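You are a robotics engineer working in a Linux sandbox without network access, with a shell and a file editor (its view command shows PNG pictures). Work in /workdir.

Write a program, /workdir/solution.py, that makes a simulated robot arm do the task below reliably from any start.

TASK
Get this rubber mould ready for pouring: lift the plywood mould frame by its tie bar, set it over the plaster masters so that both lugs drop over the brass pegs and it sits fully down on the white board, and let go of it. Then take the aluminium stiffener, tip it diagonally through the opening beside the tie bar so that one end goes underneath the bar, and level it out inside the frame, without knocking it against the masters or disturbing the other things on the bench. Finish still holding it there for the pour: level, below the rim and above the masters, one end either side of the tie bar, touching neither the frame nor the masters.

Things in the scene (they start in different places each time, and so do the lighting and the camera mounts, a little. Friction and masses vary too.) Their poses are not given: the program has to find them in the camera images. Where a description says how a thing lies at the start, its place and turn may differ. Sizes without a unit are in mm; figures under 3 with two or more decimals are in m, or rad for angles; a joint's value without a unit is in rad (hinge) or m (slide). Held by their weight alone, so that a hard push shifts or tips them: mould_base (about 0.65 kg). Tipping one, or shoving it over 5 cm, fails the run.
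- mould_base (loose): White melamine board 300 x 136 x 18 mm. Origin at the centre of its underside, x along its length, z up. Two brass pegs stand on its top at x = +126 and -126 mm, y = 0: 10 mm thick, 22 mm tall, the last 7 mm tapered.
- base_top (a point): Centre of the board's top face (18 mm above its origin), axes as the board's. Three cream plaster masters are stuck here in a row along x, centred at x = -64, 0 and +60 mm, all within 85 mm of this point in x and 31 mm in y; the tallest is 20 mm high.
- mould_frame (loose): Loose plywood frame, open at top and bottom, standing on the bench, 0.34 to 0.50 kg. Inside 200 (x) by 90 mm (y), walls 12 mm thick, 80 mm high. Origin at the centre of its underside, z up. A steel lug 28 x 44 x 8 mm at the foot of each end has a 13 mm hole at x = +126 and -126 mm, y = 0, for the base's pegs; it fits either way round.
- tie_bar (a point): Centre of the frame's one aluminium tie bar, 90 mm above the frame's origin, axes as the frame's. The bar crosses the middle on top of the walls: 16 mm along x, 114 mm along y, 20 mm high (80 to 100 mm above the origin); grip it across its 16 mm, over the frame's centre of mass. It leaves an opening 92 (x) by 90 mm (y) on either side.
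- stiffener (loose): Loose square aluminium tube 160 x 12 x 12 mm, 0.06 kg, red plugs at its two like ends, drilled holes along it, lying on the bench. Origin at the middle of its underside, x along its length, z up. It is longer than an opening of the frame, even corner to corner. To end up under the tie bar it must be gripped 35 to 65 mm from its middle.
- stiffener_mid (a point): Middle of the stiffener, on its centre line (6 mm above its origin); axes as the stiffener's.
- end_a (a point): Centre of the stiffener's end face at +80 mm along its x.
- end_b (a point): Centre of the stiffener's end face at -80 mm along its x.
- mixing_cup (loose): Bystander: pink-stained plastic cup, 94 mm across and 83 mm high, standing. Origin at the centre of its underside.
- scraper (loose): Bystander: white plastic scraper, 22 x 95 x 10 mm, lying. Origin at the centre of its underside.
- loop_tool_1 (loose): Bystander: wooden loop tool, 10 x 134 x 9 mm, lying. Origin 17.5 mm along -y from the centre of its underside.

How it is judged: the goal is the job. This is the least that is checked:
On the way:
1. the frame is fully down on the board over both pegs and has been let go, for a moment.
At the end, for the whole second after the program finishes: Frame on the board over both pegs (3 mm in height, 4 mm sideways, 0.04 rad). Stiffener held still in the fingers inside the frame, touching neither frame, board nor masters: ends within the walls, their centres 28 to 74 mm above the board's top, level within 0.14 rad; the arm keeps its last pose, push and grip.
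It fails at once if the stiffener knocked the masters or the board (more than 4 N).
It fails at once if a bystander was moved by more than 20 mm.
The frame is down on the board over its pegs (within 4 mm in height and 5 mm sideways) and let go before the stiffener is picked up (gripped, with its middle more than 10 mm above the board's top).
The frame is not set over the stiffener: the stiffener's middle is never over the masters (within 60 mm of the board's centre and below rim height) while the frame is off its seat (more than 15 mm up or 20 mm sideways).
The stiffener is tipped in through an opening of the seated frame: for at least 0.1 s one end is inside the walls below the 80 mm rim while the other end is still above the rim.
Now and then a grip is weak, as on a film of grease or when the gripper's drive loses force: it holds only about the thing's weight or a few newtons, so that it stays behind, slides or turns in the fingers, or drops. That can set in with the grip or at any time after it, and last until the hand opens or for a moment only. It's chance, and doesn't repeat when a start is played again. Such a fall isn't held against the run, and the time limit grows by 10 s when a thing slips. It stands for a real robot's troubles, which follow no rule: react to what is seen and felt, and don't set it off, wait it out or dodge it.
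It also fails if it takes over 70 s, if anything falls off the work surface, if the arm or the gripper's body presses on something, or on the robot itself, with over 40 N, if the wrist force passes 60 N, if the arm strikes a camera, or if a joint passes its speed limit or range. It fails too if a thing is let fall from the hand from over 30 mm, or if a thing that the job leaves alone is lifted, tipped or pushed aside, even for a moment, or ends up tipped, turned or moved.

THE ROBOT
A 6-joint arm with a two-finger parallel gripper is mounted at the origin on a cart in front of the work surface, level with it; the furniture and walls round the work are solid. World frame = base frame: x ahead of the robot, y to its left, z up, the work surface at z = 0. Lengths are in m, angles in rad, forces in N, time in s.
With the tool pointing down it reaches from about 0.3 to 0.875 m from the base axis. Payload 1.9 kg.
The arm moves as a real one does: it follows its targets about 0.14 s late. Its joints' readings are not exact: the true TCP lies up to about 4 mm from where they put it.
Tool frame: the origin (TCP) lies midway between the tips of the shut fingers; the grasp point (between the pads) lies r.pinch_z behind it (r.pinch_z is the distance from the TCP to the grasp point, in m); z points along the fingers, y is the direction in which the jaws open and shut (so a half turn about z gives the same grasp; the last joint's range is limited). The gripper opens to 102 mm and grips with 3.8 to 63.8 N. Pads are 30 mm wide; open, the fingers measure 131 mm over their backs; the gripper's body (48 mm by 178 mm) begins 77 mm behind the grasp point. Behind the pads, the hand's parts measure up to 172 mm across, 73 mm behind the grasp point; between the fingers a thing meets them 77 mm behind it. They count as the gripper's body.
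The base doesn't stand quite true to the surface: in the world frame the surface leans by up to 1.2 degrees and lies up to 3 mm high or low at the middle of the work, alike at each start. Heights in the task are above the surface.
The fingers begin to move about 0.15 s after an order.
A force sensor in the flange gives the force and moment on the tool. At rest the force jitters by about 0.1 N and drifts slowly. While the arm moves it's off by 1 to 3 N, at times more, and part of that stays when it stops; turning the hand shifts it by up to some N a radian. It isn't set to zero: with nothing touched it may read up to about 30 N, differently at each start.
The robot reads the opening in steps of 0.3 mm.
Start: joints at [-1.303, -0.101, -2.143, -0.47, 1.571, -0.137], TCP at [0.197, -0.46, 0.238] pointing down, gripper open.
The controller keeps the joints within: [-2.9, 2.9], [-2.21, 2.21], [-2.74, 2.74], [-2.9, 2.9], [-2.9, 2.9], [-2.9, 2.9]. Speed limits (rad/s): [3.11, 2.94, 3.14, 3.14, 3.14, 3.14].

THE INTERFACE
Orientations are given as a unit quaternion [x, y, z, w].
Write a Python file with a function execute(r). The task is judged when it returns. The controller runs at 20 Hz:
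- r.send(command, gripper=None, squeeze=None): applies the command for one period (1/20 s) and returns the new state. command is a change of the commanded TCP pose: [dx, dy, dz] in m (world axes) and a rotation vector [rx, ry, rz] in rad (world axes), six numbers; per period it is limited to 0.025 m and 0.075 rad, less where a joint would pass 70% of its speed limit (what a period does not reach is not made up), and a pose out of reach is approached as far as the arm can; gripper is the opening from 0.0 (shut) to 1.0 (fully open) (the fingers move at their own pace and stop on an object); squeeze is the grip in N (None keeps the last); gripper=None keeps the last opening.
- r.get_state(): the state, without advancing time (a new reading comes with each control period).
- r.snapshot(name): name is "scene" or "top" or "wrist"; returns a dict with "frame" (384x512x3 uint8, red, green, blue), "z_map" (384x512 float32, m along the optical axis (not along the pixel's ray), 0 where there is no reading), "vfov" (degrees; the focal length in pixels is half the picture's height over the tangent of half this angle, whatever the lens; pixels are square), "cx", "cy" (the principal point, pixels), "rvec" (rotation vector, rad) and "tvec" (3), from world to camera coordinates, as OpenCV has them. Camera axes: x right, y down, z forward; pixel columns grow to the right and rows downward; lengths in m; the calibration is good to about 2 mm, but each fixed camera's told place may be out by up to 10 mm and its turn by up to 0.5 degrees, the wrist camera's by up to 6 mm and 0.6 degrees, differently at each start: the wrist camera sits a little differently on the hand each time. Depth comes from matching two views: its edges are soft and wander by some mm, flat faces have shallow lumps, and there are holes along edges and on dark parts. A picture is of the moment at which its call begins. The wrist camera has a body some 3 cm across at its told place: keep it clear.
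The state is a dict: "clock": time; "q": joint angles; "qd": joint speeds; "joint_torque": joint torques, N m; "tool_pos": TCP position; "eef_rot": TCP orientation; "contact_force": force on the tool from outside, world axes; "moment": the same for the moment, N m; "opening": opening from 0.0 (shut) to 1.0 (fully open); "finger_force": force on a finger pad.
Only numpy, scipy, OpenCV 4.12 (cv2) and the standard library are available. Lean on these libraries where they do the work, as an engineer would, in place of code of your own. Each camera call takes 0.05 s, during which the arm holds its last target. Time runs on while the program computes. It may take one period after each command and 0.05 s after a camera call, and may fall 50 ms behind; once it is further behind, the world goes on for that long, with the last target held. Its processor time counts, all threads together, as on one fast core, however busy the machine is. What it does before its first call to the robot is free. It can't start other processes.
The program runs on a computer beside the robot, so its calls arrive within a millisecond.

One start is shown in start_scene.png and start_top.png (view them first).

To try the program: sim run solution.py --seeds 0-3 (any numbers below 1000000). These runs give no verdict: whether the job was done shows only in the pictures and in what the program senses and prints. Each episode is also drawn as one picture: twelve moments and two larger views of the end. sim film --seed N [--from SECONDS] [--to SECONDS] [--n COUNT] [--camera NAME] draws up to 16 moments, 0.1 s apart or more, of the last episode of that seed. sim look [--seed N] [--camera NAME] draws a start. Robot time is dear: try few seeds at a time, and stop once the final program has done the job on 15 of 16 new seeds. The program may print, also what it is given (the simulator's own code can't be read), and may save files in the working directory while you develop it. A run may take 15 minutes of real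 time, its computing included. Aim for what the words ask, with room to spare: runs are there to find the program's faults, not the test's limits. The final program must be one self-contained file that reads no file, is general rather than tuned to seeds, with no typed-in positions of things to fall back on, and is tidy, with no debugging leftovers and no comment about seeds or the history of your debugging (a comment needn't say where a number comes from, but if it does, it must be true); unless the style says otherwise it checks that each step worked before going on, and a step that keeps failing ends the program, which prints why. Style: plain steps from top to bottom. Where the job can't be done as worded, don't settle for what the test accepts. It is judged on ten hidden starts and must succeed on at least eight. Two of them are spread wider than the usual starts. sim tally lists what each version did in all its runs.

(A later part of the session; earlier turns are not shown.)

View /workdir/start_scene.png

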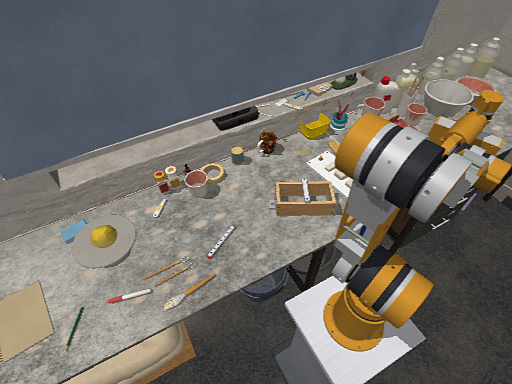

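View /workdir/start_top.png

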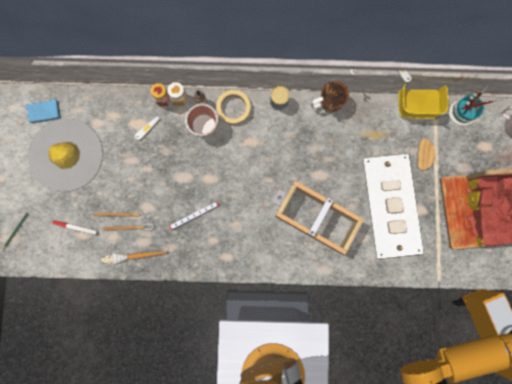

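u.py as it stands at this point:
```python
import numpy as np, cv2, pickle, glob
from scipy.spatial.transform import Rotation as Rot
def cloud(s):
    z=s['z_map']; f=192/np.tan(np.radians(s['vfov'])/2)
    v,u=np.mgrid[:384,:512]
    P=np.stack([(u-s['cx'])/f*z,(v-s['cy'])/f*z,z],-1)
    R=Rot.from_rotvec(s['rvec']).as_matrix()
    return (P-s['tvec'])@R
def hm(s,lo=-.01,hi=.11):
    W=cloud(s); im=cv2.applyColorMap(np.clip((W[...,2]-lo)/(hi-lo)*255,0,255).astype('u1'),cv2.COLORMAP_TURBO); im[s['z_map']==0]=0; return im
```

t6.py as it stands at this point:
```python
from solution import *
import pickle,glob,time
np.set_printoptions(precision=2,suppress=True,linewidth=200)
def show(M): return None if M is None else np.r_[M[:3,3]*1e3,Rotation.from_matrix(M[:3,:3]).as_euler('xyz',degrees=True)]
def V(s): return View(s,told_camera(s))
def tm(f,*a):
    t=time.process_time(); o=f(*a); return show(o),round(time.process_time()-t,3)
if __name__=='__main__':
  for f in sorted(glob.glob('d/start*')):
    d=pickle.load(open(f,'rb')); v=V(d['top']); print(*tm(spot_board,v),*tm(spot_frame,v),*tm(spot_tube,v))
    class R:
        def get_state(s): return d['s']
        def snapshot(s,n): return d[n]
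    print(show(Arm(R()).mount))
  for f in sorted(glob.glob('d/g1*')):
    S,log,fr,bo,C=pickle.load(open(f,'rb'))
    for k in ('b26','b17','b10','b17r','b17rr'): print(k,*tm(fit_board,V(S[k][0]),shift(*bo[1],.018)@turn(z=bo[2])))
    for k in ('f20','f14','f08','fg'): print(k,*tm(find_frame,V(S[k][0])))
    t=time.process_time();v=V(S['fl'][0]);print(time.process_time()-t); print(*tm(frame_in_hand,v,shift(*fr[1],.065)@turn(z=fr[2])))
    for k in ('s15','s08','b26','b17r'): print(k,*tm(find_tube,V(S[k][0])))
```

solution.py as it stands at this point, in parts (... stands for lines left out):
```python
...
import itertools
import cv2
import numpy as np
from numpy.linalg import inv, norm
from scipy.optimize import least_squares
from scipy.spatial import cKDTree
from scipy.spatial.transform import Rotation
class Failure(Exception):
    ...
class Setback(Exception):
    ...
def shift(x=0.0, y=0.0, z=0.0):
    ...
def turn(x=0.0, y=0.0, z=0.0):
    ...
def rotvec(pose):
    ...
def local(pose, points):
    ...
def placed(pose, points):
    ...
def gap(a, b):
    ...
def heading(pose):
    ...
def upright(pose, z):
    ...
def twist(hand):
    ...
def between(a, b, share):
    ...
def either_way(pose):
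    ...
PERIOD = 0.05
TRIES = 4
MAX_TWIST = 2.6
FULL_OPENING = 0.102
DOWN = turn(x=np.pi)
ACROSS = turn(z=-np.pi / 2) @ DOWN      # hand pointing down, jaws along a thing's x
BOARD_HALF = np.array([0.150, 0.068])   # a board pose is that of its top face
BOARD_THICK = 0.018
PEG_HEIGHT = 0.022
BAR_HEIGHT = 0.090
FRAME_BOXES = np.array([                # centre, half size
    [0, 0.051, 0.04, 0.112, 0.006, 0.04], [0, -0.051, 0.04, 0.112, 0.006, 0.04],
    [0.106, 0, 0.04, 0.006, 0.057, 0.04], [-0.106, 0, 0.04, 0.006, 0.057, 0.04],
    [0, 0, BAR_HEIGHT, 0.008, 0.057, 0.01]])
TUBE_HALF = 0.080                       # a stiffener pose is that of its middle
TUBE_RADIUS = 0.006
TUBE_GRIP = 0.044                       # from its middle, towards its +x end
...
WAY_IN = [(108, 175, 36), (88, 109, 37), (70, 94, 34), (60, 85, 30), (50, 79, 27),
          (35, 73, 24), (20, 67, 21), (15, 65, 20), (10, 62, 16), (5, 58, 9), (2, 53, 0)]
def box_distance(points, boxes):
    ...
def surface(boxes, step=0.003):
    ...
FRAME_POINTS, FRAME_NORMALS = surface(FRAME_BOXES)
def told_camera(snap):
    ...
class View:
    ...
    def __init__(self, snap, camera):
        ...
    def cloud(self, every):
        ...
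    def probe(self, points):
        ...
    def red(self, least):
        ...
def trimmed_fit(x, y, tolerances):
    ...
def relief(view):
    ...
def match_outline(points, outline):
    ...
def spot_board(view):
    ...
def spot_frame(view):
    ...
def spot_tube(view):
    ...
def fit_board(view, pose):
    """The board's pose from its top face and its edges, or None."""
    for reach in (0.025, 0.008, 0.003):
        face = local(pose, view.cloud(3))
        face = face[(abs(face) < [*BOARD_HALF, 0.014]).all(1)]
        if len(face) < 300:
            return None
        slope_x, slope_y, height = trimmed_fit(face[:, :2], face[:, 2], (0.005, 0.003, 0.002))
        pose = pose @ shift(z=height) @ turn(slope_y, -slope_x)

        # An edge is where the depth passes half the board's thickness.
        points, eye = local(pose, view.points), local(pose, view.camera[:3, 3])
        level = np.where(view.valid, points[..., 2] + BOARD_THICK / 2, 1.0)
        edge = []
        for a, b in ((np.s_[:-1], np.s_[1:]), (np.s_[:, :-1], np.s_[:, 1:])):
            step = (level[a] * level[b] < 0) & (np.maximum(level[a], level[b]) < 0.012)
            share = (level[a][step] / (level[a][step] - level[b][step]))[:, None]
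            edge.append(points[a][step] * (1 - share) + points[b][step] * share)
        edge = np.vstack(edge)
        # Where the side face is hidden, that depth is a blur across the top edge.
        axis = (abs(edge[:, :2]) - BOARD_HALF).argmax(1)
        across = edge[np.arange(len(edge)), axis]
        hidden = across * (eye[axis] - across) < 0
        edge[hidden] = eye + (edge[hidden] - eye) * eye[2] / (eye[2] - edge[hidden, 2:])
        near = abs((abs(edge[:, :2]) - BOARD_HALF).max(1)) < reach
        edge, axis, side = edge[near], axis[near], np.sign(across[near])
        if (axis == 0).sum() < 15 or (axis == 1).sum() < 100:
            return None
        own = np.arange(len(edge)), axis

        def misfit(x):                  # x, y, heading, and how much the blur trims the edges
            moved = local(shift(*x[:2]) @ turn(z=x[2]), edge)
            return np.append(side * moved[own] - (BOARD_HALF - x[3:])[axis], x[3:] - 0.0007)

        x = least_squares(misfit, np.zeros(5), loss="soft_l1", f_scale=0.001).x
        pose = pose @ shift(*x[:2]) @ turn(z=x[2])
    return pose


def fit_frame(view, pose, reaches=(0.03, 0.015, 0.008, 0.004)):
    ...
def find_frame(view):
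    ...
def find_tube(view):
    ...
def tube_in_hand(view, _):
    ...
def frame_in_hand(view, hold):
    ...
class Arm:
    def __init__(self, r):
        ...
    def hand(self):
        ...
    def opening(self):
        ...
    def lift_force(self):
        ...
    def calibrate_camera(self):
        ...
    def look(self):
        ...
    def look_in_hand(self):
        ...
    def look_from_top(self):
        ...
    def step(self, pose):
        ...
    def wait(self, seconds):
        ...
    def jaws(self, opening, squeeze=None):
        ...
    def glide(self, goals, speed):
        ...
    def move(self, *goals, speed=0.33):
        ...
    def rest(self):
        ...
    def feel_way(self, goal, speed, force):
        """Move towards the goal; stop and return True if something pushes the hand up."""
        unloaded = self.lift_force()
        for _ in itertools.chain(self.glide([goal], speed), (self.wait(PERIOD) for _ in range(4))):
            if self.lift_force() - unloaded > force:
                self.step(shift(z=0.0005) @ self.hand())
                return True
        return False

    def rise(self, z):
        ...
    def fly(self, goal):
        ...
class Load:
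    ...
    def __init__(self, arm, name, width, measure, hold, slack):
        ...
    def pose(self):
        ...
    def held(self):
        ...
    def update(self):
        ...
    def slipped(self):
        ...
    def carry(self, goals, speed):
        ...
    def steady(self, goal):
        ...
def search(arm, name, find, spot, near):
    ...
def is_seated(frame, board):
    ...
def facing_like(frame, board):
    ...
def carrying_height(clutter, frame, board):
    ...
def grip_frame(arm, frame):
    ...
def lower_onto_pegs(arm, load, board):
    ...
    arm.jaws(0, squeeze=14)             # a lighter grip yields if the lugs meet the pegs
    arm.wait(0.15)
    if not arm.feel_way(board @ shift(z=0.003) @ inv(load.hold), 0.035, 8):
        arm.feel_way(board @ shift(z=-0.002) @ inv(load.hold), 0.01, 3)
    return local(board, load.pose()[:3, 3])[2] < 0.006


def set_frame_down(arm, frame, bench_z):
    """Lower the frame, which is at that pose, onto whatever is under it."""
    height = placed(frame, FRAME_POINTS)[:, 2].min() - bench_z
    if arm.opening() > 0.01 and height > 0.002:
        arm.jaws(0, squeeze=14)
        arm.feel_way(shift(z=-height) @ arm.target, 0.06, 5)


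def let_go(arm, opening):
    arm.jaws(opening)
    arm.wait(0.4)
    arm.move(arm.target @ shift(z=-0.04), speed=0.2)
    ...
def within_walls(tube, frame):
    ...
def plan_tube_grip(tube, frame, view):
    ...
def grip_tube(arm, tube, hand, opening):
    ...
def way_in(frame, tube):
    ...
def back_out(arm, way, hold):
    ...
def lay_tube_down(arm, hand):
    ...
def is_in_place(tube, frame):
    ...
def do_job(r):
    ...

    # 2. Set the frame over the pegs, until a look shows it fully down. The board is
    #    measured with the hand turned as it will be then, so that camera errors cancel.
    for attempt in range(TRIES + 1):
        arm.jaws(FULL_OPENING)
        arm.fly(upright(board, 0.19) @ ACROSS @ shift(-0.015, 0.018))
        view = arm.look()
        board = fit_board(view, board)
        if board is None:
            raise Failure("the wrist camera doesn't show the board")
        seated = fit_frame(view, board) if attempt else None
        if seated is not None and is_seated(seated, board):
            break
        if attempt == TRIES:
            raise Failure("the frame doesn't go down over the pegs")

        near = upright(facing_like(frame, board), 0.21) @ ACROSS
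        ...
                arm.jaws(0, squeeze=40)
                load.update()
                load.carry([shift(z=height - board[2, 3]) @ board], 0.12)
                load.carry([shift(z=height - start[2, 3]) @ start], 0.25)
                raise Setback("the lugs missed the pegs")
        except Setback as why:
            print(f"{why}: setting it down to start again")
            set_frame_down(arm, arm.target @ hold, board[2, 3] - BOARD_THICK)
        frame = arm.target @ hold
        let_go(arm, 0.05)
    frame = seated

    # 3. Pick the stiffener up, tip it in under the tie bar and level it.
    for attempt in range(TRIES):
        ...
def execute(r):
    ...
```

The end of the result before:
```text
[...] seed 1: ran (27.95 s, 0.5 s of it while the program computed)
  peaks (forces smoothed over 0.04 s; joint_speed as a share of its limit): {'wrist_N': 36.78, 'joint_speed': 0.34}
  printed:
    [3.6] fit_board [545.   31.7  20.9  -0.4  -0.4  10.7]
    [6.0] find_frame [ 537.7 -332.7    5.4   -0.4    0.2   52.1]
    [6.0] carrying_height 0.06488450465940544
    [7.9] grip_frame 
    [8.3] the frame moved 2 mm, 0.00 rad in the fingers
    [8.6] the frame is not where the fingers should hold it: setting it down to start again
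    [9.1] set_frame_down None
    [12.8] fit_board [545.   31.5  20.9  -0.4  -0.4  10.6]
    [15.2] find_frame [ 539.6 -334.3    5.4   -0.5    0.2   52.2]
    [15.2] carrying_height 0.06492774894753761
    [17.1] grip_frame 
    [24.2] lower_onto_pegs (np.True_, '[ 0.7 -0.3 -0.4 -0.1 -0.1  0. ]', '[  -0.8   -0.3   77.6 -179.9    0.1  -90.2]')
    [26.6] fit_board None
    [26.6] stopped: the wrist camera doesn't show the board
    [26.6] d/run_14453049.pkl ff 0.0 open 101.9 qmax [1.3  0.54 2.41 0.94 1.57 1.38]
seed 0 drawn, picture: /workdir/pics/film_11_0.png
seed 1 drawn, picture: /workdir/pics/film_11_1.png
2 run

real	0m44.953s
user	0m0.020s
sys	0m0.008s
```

```bash
cd /workdir; cat > v.py <<'E'
import sys,pickle,numpy as np,cv2
from u import hm
log,shots,marks=pickle.load(open(sys.argv[1],'rb')); t0,t1=float(sys.argv[2]),float(sys.argv[3])
S=[s for s in shots if t0<=s[1]['clock']<=t1]
S=[S[i] for i in np.unique(np.linspace(0,len(S)-1,min(9,len(S))).round().astype(int))]
I=[cv2.putText(o['frame'][...,::-1].copy(),'%.2f'%st['clock'],(5,20),0,.7,(0,255,255),2) for n,st,o in S]
while len(I)%3: I.append(I[0]*0)
cv2.imwrite('a.png',np.vstack([np.hstack(I[i:i+3]) for i in range(0,len(I),3)]))
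E
cat > f.py <<'E'
import sys,pickle,numpy as np
np.set_printoptions(precision=1,suppress=True,linewidth=200)
log,shots,marks=pickle.load(open(sys.argv[1],'rb')); t0,t1=float(sys.argv[2]),float(sys.argv[3]); e=int(sys.argv[4]) if len(sys.argv)>4 else 1
for s,c,k in [l for l in log if t0<=l[0]['clock']<=t1][::e]: print('%.2f'%s['clock'],s['tool_pos']*1e3,s['contact_force'],'%.1f %.1f'%(s['finger_force'],s['opening']*102),c[:3]*1e3,k or '')
E
python3 v.py d/run_14431161.pkl 10 20; python3 f.py d/run_14453049.pkl 7.3 9.3; python3 f.py d/run_14453049.pkl 22.2 25
```

View /workdir/a.png

```text
7.32 [ 537.5 -332.3   82.4] [ 3.4 -8.7 -4.6] 0.0 50.0 [0. 0. 0.] 
7.37 [ 537.6 -332.4   82.6] [ 3.3 -8.6 -4.5] 0.0 50.0 [0. 0. 0.] 
7.42 [ 537.6 -332.4   82.7] [ 3.3 -8.7 -4.8] 0.0 50.0 [0. 0. 0.] 
7.47 [ 537.7 -332.4   82.8] [ 3.5 -8.6 -4.6] 0.0 50.0 [0. 0. 0.] {'gripper': 0.0, 'squeeze': 40}
7.52 [ 537.7 -332.4   82.8] [ 3.2 -8.5 -4.7] 0.0 50.0 [0. 0. 0.] 
7.57 [ 537.7 -332.4   82.8] [ 3.1 -8.5 -4.8] 0.0 50.0 [0. 0. 0.] 
7.62 [ 537.7 -332.5   82.8] [ 3.2 -8.3 -4.9] 0.0 43.6 [0. 0. 0.] 
7.67 [ 537.6 -332.4   82.7] [ 3.4 -8.7 -4.8] 0.0 31.3 [0. 0. 0.] 
7.72 [ 537.6 -332.4   82.7] [ 3.5 -8.4 -4.5] 0.0 17.3 [0. 0. 0.] 
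7.77 [ 537.5 -332.5   82.7] [ 4.4 -8.4 -4.5] 40.0 16.0 [0. 0. 0.] 
7.82 [ 537.5 -332.5   82.7] [ 4.3 -8.5 -4.3] 40.0 16.0 [0. 0. 0.] 
7.87 [ 537.5 -332.5   82.7] [ 4.4 -8.5 -4.3] 40.0 16.0 [0. 0. 0.] 
7.92 [ 537.5 -332.5   82.7] [ 3.9 -8.3 -4.4] 31.3 16.0 [0. 0. 0.] 
8.02 [ 537.5 -332.5   82.7] [ 4.3 -8.2 -4.1] 17.8 16.0 [ 0.  -0.   0.7] 
8.07 [ 537.5 -332.4   82.7] [ 4.4 -8.  -4.4] 17.7 16.0 [ 0.  -0.   1.9] 
8.12 [ 537.4 -332.4   82.7] [ 4.2 -9.1 -5.9] 17.7 16.0 [ 0. -0.  3.] 
8.17 [ 537.  -332.    83.1] [ 4.7 -8.8 -6.8] 17.7 16.0 [ 0.  -0.   3.9] 
8.22 [ 536.4 -331.6   84.5] [ 4.4 -7.7 -8.2] 17.7 16.0 [ 0.  -0.   4.6] 
8.32 [ 536.7 -331.8   91.7] [ 3.7 -8.3 -6.9] 17.7 16.0 [-0.3  0.3  0.7] 
8.37 [ 537.4 -332.4   95.5] [ 3.5 -8.3 -5.5] 17.7 16.0 [-0.5  0.4  2. ] 
8.42 [ 537.5 -332.4   97.6] [ 4.5 -7.9 -6.4] 17.7 16.0 [ 0.  -0.   3.5] 
8.47 [ 537.  -332.1   98.9] [ 4.3 -8.3 -7.3] 17.7 16.0 [ 0.  -0.   4.4] 
8.52 [ 536.5 -331.6  100.7] [ 3.7 -8.1 -7.4] 17.7 15.7 [ 0.  -0.1  5.1] 
8.62 [ 536.7 -331.8  108.2] [ 3.9 -7.3 -5.8] 0.0 6.3 [0. 0. 0.] {'gripper': 0.0, 'squeeze': 14}
8.67 [ 537.6 -332.5  112. ] [ 3.5 -8.4 -4.6] 0.0 2.3 [ 0.   0.  -0.4] 
8.72 [ 537.9 -332.8  113.7] [ 3.8 -8.5 -4.7] 0.0 0.7 [ 0.  0. -1.] 
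8.77 [ 537.8 -332.7  113.6] [ 4.  -8.3 -5.3] 0.0 0.3 [ 0.   0.  -1.6] 
8.82 [ 537.6 -332.5  112.7] [ 3.7 -8.8 -4.6] 0.0 0.3 [ 0.  0. -2.] 
8.87 [ 537.4 -332.4  111.1] [ 3.3 -8.6 -4.2] 0.0 0.3 [ 0.   0.  -2.4] 
8.92 [ 537.3 -332.3  109. ] [ 3.  -8.3 -4.7] 0.0 0.3 [ 0.   0.  -2.7] 
8.97 [ 537.2 -332.2  106.4] [ 3.7 -8.6 -5.1] 0.0 0.3 [ 0.   0.  -2.8] 
9.02 [ 538.4 -333.2  105.7] [-1.  -5.1 18.5] 11.3 0.3 [ 0.   0.  -2.9] 
9.07 [ 540.  -334.5  105.7] [-5.2 -1.1 35.3] 20.2 0.3 [ 1.7 -1.5 10.3] 
9.12 [ 540.7 -335.   105.8] [-1.9 -4.1 21.6] 13.2 0.3 [0. 0. 0.] {'gripper': 0.4901960784313726, 'squeeze': None}
9.17 [ 540.3 -334.6  105.9] [  6.2 -10.5   1. ] 2.8 0.3 [0. 0. 0.] 
9.22 [ 539.5 -334.1  105.9] [ 5.2 -9.1 -3.1] 0.7 0.3 [0. 0. 0.] 
9.27 [ 539.  -333.7  105.8] [ 4.5 -7.8 -3.8] 0.7 7.0 [0. 0. 0.] 
22.20 [544.1  31.2 127.8] [  0.4 -12.1  -8.1] 14.0 16.0 [ 0.  -0.  -0.4] 
22.25 [544.   31.2 127.8] [  0.5 -11.9  -8.4] 14.0 16.0 [ 0.  -0.  -0.7] 
22.30 [544.1  31.2 127.8] [  0.6 -11.9  -7.9] 14.0 16.0 [ 0.  -0.  -0.9] 
22.35 [544.   31.2 127.4] [  0.2 -12.   -8.1] 14.0 16.0 [ 0.  -0.  -1.1] 
22.40 [544.3  31.2 127. ] [  0.1 -11.6  -8.1] 14.0 16.0 [ 0.  -0.  -1.2] 
22.45 [544.6  31.1 126.2] [  0.5 -12.1  -8.2] 14.0 16.0 [ 0.  -0.  -1.4] 
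22.50 [544.6  31.2 124.9] [  0.1 -12.1  -7.7] 14.0 16.0 [ 0.  -0.  -1.5] 
22.55 [544.4  31.2 123.3] [  0.5 -11.9  -8.3] 14.0 16.0 [ 0.  -0.  -1.6] 
22.60 [544.3  31.2 121.6] [  0.2 -11.1  -7.9] 14.0 16.0 [ 0.  -0.  -1.6] 
22.65 [544.2  31.2 119.9] [  0.1 -12.   -8.1] 14.0 16.0 [ 0.  -0.  -1.7] 
22.70 [544.1  31.2 118.2] [  0.5 -12.2  -8.4] 14.0 16.0 [ 0.  -0.  -1.7] 
22.75 [544.1  31.2 116.5] [  1.2 -12.   -8.5] 14.0 16.0 [ 0.  -0.  -1.7] 
22.80 [544.1  31.2 114.8] [  0.5 -11.6  -8.2] 14.0 16.0 [ 0.  -0.  -1.6] 
22.85 [544.2  31.2 113.1] [  1.1 -11.9  -8.5] 14.0 16.0 [ 0.  -0.  -1.6] 
22.90 [544.1  31.2 111.5] [  1.2 -11.7  -8. ] 14.0 16.0 [ 0.  -0.  -1.5] 
22.95 [544.1  31.2 109.9] [  1.  -11.1  -7.6] 14.0 16.0 [ 0.  -0.  -1.4] 
23.00 [544.1  31.2 108.3] [  0.  -11.6  -7.9] 14.0 16.0 [ 0.  -0.  -1.2] 
23.05 [544.1  31.2 106.9] [  0.1 -11.1  -8.5] 14.0 16.0 [ 0.  -0.  -1.1] 
23.10 [544.1  31.2 105.6] [  0.1 -11.2  -8.5] 14.0 16.0 [ 0.  -0.  -0.9] 
23.15 [544.1  31.2 104.5] [  0.2 -11.9  -8.3] 14.0 16.0 [ 0.  -0.  -0.7] 
23.20 [544.2  31.2 103.5] [  1.  -11.4  -8.4] 14.0 16.0 [ 0.  -0.  -0.4] 
23.25 [544.1  31.2 102.8] [  0.8 -12.1  -8.4] 14.0 16.0 [ 0.  -0.  -0.1] 
23.30 [544.1  31.2 102.2] [  0.9 -11.7  -8.3] 14.0 16.0 [0. 0. 0.] 
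23.35 [544.2  31.2 102. ] [  0.5 -12.   -8.3] 14.0 16.0 [0. 0. 0.] 
23.40 [544.2  31.2 101.9] [  0.8 -12.1  -8.5] 14.0 16.0 [0. 0. 0.] 
23.45 [544.3  31.2 102. ] [  0.8 -11.6  -8.2] 14.0 16.0 [0. 0. 0.] 
23.50 [544.3  31.2 102. ] [  0.5 -11.7  -8.2] 14.0 16.0 [ 0.  -0.  -0.1] 
23.55 [544.4  31.2 102. ] [  0.9 -11.7  -8. ] 14.0 16.0 [ 0.  -0.  -0.2] 
23.60 [544.4  31.2 102. ] [  0.8 -11.8  -8.2] 14.0 16.0 [ 0.  -0.  -0.2] 
23.65 [544.5  31.2 102. ] [  0.5 -11.9  -8.2] 14.0 16.0 [ 0.  -0.  -0.3] 
23.70 [544.5  31.2 101.9] [  0.9 -11.7  -8.4] 14.0 16.0 [ 0.  -0.  -0.4] 
23.75 [544.4  31.2 101.5] [  0.7 -11.8  -8.3] 14.0 16.0 [ 0.  -0.  -0.4] 
23.80 [544.4  31.2 101.1] [  0.9 -12.1  -8.4] 14.0 16.0 [ 0.  -0.  -0.5] 
23.85 [544.3  31.2 100.6] [  1.1 -12.5  -8.2] 14.0 16.0 [ 0.  -0.  -0.5] 
23.90 [544.3  31.2 100.1] [  0.9 -12.2  -8.4] 14.0 16.0 [ 0.  -0.  -0.5] 
23.95 [544.3  31.2  99.6] [  1.  -11.4  -8.6] 14.0 16.0 [ 0.  -0.  -0.5] 
24.00 [544.3  31.2  99.1] [  0.9 -11.2  -8.5] 14.0 16.0 [ 0.  -0.  -0.4] 
24.05 [544.3  31.2  98.6] [  0.4 -12.   -8.9] 14.0 16.0 [ 0.  -0.  -0.4] 
24.10 [544.2  31.2  98.1] [ -0.  -12.2  -8.5] 14.0 16.0 [ 0.  -0.  -0.3] 
24.15 [544.6  31.1  98.1] [ -1.1 -11.7  -3.4] 14.0 16.0 [ 0.  -0.  -0.2] 
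24.20 [544.8  31.1  98.1] [ -1.5 -11.7  -0.6] 14.0 16.0 [ 0.3 -0.1  1.9] 
24.25 [544.9  31.1  98.1] [  0.5 -11.2  -3.3] 14.0 16.0 [0. 0. 0.] {'gripper': 0.4901960784313726, 'squeeze': None}
24.30 [544.8  31.   98.2] [  1.  -11.9  -6.7] 14.0 16.0 [0. 0. 0.] 
24.35 [544.5  31.   98.2] [  0.4 -12.2  -7.6] 14.0 16.0 [0. 0. 0.] 
24.40 [544.6  30.9  98.4] [  0.4 -11.6  -5.4] 0.0 22.3 [0. 0. 0.] 
24.45 [544.7  30.9  98.8] [  0.1 -11.7  -4.7] 0.0 34.6 [0. 0. 0.] 
24.50 [544.7  30.9  98.9] [  0.4 -11.5  -5.2] 0.0 44.6 [0. 0. 0.] 
24.55 [544.6  30.9  98.9] [  0.6 -11.6  -5.2] 0.0 48.0 [0. 0. 0.] 
24.60 [544.6  30.9  98.9] [  0.3 -11.7  -5.1] 0.0 49.3 [0. 0. 0.] 
24.65 [544.5  30.9  98.9] [  0.4 -11.4  -5.1] 0.0 49.6 [0. 0. 0.] 
24.70 [544.5  30.9  98.8] [  0.5 -11.4  -4.9] 0.0 50.0 [-0.   0.   0.9] 
24.75 [544.4  30.9  98.8] [  0.7 -11.4  -5.4] 0.0 50.0 [-0.   0.   2.6] 
24.80 [544.1  30.9  99.2] [  0.5 -11.5  -5.6] 0.0 50.0 [-0.   0.   3.8] 
24.85 [543.8  30.9 100.6] [  0.9 -12.4  -5.3] 0.0 50.0 [-0.   0.   4.7] 
24.90 [543.7  30.9 103.4] [  1.1 -11.8  -6.4] 0.0 50.0 [-0.   0.   5.3] 
24.95 [543.8  30.9 107.7] [  1.  -11.3  -6.7] 0.0 50.0 [-0.   0.   5.4] 
25.00 [544.2  30.9 113.1] [  1.4 -12.1  -5.7] 0.0 50.0 [-0.   0.   5.3]
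```

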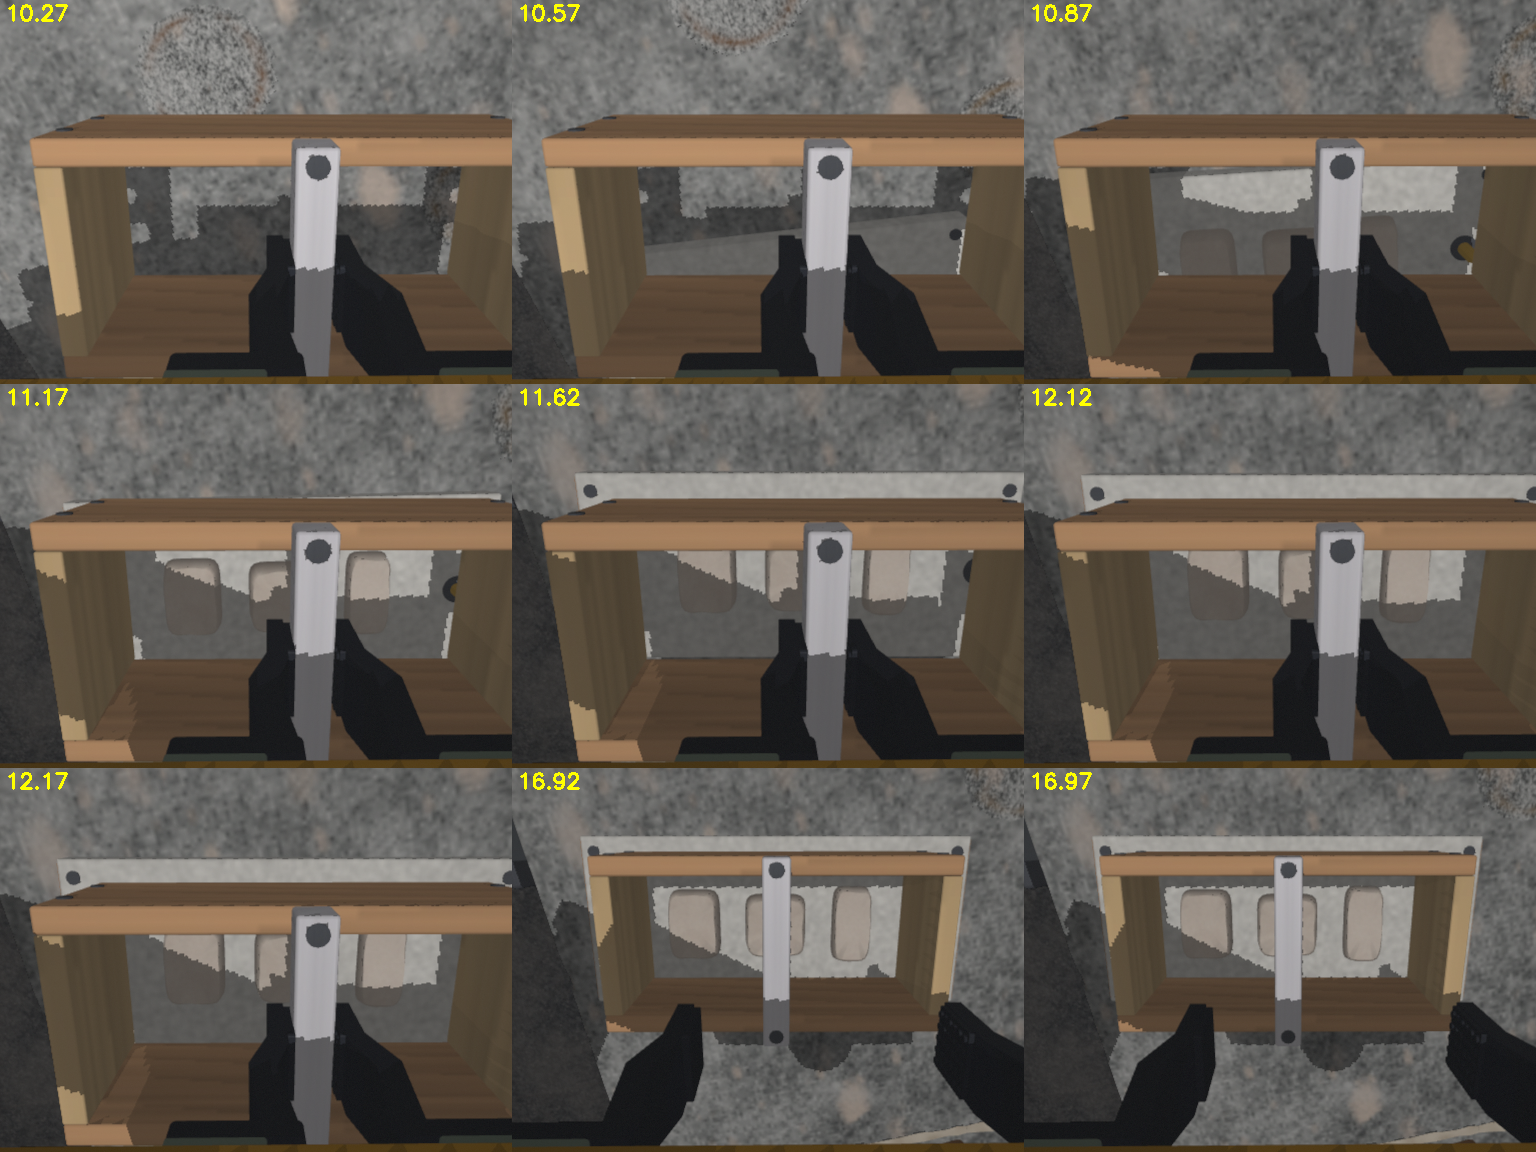

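```bash
cd /workdir; cat > rp.py <<'E'
import pickle,importlib,numpy as np
from t6 import show
def load(S,f):
    log,shots,marks=pickle.load(open(f,'rb'))
    class R:
        pinch_z=.0115
        def get_state(s): return s.cur[1]
        def snapshot(s,n): return s.cur[2]
    r=R(); r.cur=shots[0]; arm=S.Arm(r)
    def view(t,hand=False):
        r.cur=min([s for s in shots if s[0]=='wrist'],key=lambda s:abs(s[1]['clock']-t))
        return S.View(r.cur[2],arm.mount if hand else arm.hand()@arm.mount)
    return view,log,shots,arm
E
python3 - <<'E'
s=open('solution.py').read()
open('dbg.py','w').write(s.replace("        if (axis == 0).sum() < 15","        print(reach,len(face),(axis==0).sum(),(axis==1).sum(),pose[:3,3],slope_x,slope_y);global E;E=edge\n        if (axis == 0).sum() < 15"))
import dbg as S
from rp import *
view,*_=load(S,'d/run_14431161.pkl')
b=S.shift(.4479,-.2467,.0231)@S.turn(z=np.radians(169.3))
v=view(16.9);print(show(S.fit_board(v,b)))
import cv2
L=S.local(b,v.points); im=cv2.applyColorMap(np.clip((L[...,2]+.025)/.05*255,0,255).astype('u1'),cv2.COLORMAP_TURBO); im[~v.valid]=0; cv2.imwrite('a.png',cv2.resize(im,None,fx=2.5,fy=2.5,interpolation=0))
E
```

View /workdir/a.png

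```text
0.025 2607 421 450 [ 0.45 -0.25  0.02] -0.0005721839116680858 0.013138556618595698
0.008 2346 386 453 [ 0.45 -0.25  0.02] 0.00021304250850847275 -0.0018863417916566492
0.003 2379 383 1 [ 0.45 -0.25  0.02] -7.379779312517567e-05 0.00011879172471213238
None
```

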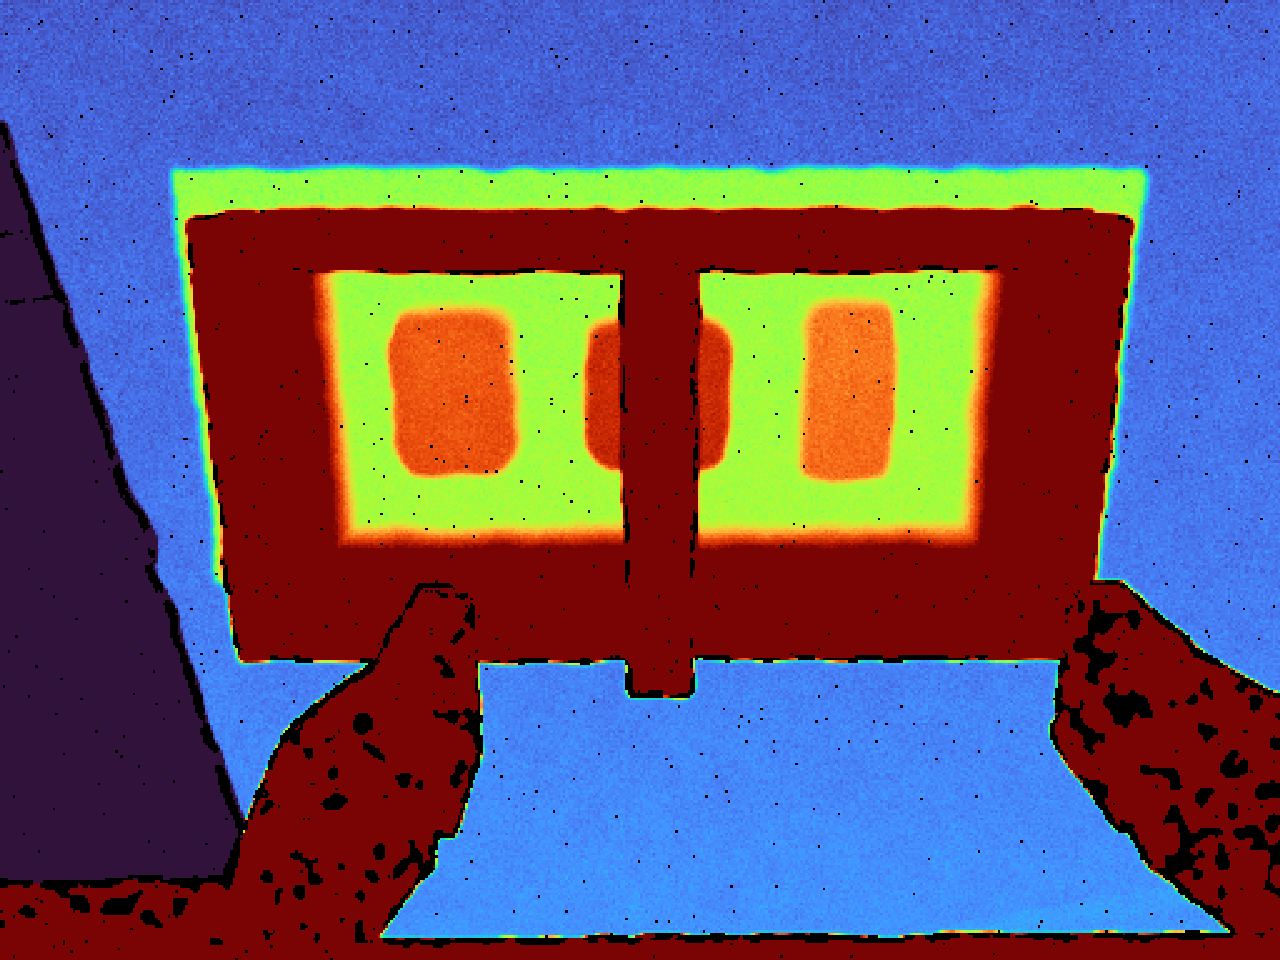

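```bash
cd /workdir; python3 - <<'E'
s=open('solution.py').read()
def rep(a,b):
    global s
    assert s.count(a)==1,a
    s=s.replace(a,b)
rep('''            return np.append(side * moved[own] - (BOARD_HALF - x[3:])[axis], x[3:] - 0.0007)

        x = least_squares(misfit, np.zeros(5), loss="soft_l1", f_scale=0.001).x''','''            return 1000 * np.append(side * moved[own] - (BOARD_HALF - x[3:])[axis],
                                    5 * (x[3:] - 0.0006))

        x = least_squares(misfit, np.zeros(5), loss="soft_l1").x''')
rep('''        """Move towards the goal; stop and return True if something pushes the hand up."""
        unloaded = self.lift_force()
        for _ in itertools.chain(self.glide([goal], speed), (self.wait(PERIOD) for _ in range(4))):
            if self.lift_force() - unloaded > force:
''','''        """Move towards the goal; stop and return True if pushed up or if the fingers move."""
        unloaded, opening = self.lift_force(), self.opening()
        for _ in itertools.chain(self.glide([goal], speed), (self.wait(PERIOD) for _ in range(4))):
            if self.lift_force() - unloaded > force or abs(self.opening() - opening) > 0.003:
''')
rep('''def set_frame_down(arm, frame, bench_z):
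    """Lower the frame, which is at that pose, onto whatever is under it."""
    height = placed(frame, FRAME_POINTS)[:, 2].min() - bench_z
    if arm.opening() > 0.01 and height > 0.002:
        arm.jaws(0, squeeze=14)
        arm.feel_way(shift(z=-height) @ arm.target, 0.06, 5)
''','''def set_frame_down(arm, hold, bench_z):
    """If the fingers still have the frame, lower it onto whatever is under it."""
    arm.wait(0.15)
    hold = fit_frame(arm.look_in_hand(), hold)
    if hold is not None and arm.opening() > 0.014:
        height = placed(arm.target @ hold, FRAME_POINTS)[:, 2].min() - bench_z
        arm.jaws(0, squeeze=14)
        arm.feel_way(shift(z=-max(height, 0)) @ arm.target, 0.05, 5)
''')
rep("set_frame_down(arm, arm.target @ hold, board","set_frame_down(arm, hold, board")
rep('''        board = fit_board(view, board)
        if board is None:
            raise Failure("the wrist camera doesn't show the board")
''','''        measured = fit_board(view, board)
        if measured is not None:
            board = measured
        elif attempt == 0:              # later, a frame lying askew may hide its edges
            raise Failure("the wrist camera doesn't show the board")
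''')
open('solution.py','w').write(s)
import solution as S
from rp import *
view,*_=load(S,'d/run_14431161.pkl')
b=S.shift(.4479,-.2467,.0231)@S.turn(z=np.radians(169.3))
for t in (4,16.9):
  v=view(t);B=S.fit_board(v,b);print(show(B),show(S.fit_frame(v,B)))
E
cat >> devtail.py <<'E'
def _weak(log):
    sq=0;t0=0;out=[];g=1
    for s,c,k in log:
        if k.get('squeeze') is not None: sq=k['squeeze'];t0=s['clock']
        if k.get('gripper') is not None: g=k['gripper']
        if g==0 and s['clock']>t0+.4 and s['opening']>.08 and s['finger_force']<.85*sq: out.append((round(s['clock'],2),round(s['finger_force'],1)))
    return out[:3]+out[3:][-1:]
E
sed -i "s/'ff',round/'weak',_weak(_R.log),'ff',round/" devtail.py
cat solution.py devtail.py > dev.py; time sim run dev.py --seeds 0-1
```

```text
[ 447.86 -246.73   23.08    0.69   -0.01  169.27] None
seed 0: stopped at 37.23 s: the program stopped with an error, or used up its computing time (37.23 s, 0.38 s of it while the program computed)
  peaks (forces smoothed over 0.04 s; joint_speed as a share of its limit): {'wrist_N': 5.11, 'joint_speed': 0.42}
  printed:
    Traceback (most recent call last):
      File "/workdir/dev.py", line 878, in execute
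        _pk.dump((_R.log,_R.shots,_R.marks),open(name,'wb'))
        ~~~~~~~~^^^^^^^^^^^^^^^^^^^^^^^^^^^^^^^^^^^^^^^^^^^^
    OSError: [Errno 27] File too large
    [4.1] fit_board [ 448.  -246.6   23.1    0.7   -0.   169.3]
    [6.2] find_frame [586.3  24.6   3.6  -0.5  -0.1 -29.7]
    [6.2] carrying_height 0.06708645385627707
    [8.1] grip_frame 
    [14.6] lower_onto_pegs (np.True_, '[-0.7  0.3 -0.1 -0.   0.1  0. ]', '[  0.5  -0.7  77.4 179.9   0.3 -90. ]')
    [17.0] fit_board [ 447.7 -247.3   23.1    0.8    0.   169.1]
    [17.0] is_seated (np.True_, '[ 0.3  0.1 -0.2 -0.1 -0.   0.3]')
    [20.7] find_tube [490.3 297.9   7.3  -0.    0.5 162.9]
    [20.7] plan_tube_grip [44.  0. -3. -0.  0.  0.] twist -0.79
    [23.9] grip_tube [-44.  -0.  -3. 180.   0.   0.]
    [37.2] is_in_place (np.True_, '[ -2.1   0.2  53.3  -0.   -0.1 180. ]')
    [37.2] done: the frame is seated and the stiffener is held level inside it
    [37.2] d/run_14557256.pkl weak [] ff 49.9 open 11.7 qmax [1.3  0.68 2.33 1.88 1.84 2.03]
seed 1: stopped at 39.81 s: the program stopped with an error, or used up its computing time (39.81 s, 0.36 s of it while the program computed)
  peaks (forces smoothed over 0.04 s; joint_speed as a share of its limit): {'wrist_N': 4.63, 'joint_speed': 0.41}
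  printed:
    Traceback (most recent call last):
      File "/workdir/dev.py", line 878, in execute
        _pk.dump((_R.log,_R.shots,_R.marks),open(name,'wb'))
        ~~~~~~~~^^^^^^^^^^^^^^^^^^^^^^^^^^^^^^^^^^^^^^^^^^^^
    OSError: [Errno 27] File too large
    [3.6] fit_board [545.   31.7  20.9  -0.4  -0.4  10.7]
    [6.0] find_frame [ 537.7 -332.7    5.4   -0.4    0.2   52.1]
    [6.0] carrying_height 0.06488450045189678
    [7.9] grip_frame 
    [15.0] lower_onto_pegs (np.True_, '[ 0.8 -0.4 -0.3 -0.1 -0.1  0. ]', '[ -0.8  -0.3  77.5 180.    0.1 -90.2]')
    [17.4] fit_board [544.8  32.5  21.   -0.4  -0.4  10.4]
    [17.4] is_seated (np.True_, '[ 0.9 -1.2 -0.3 -0.   0.   0.2]')
    [19.3] find_tube [544.6 183.3   7.7   0.    0.4 165.9]
    [19.3] plan_tube_grip [44.  0. -3. -0.  0. -0.] twist 2.53
    [25.6] grip_tube [-44.  -0.  -3. 180.   0.   0.]
    [27.4] the stiffener moved 6 mm, 0.10 rad in the fingers
    [39.8] is_in_place (np.True_, '[ 2.  -0.2 53.3 -0.  -0.1  0. ]')
    [39.8] done: the frame is seated and the stiffener is held level inside it
    [39.8] d/run_14560964.pkl weak [(27.06, 21.1)] ff 50.0 open 11.7 qmax [1.3  0.62 2.41 1.68 1.87 2.65]
seed 0 drawn, picture: /workdir/pics/film_13_0.png
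seed 1 drawn, picture: /workdir/pics/film_13_1.png
2 run
Traceback (most recent call last):
  File "<stdin>", line 52, in <module>
  File "/workdir/solution.py", line 304, in fit_frame
    facing = ((local(pose, view.camera[:3, 3]) - FRAME_POINTS) * FRAME_NORMALS).sum(1) > 0
               ~~~~~^^^^^^^^^^^^^^^^^^^^^^^^^^
  File "/workdir/solution.py", line 44, in local
    return (points - pose[:3, 3]) @ pose[:3, :3]
                     ~~~~^^^^^^^
TypeError: 'NoneType' object is not subscriptable

real	0m55.139s
user	0m0.028s
sys	0m0.000s
```

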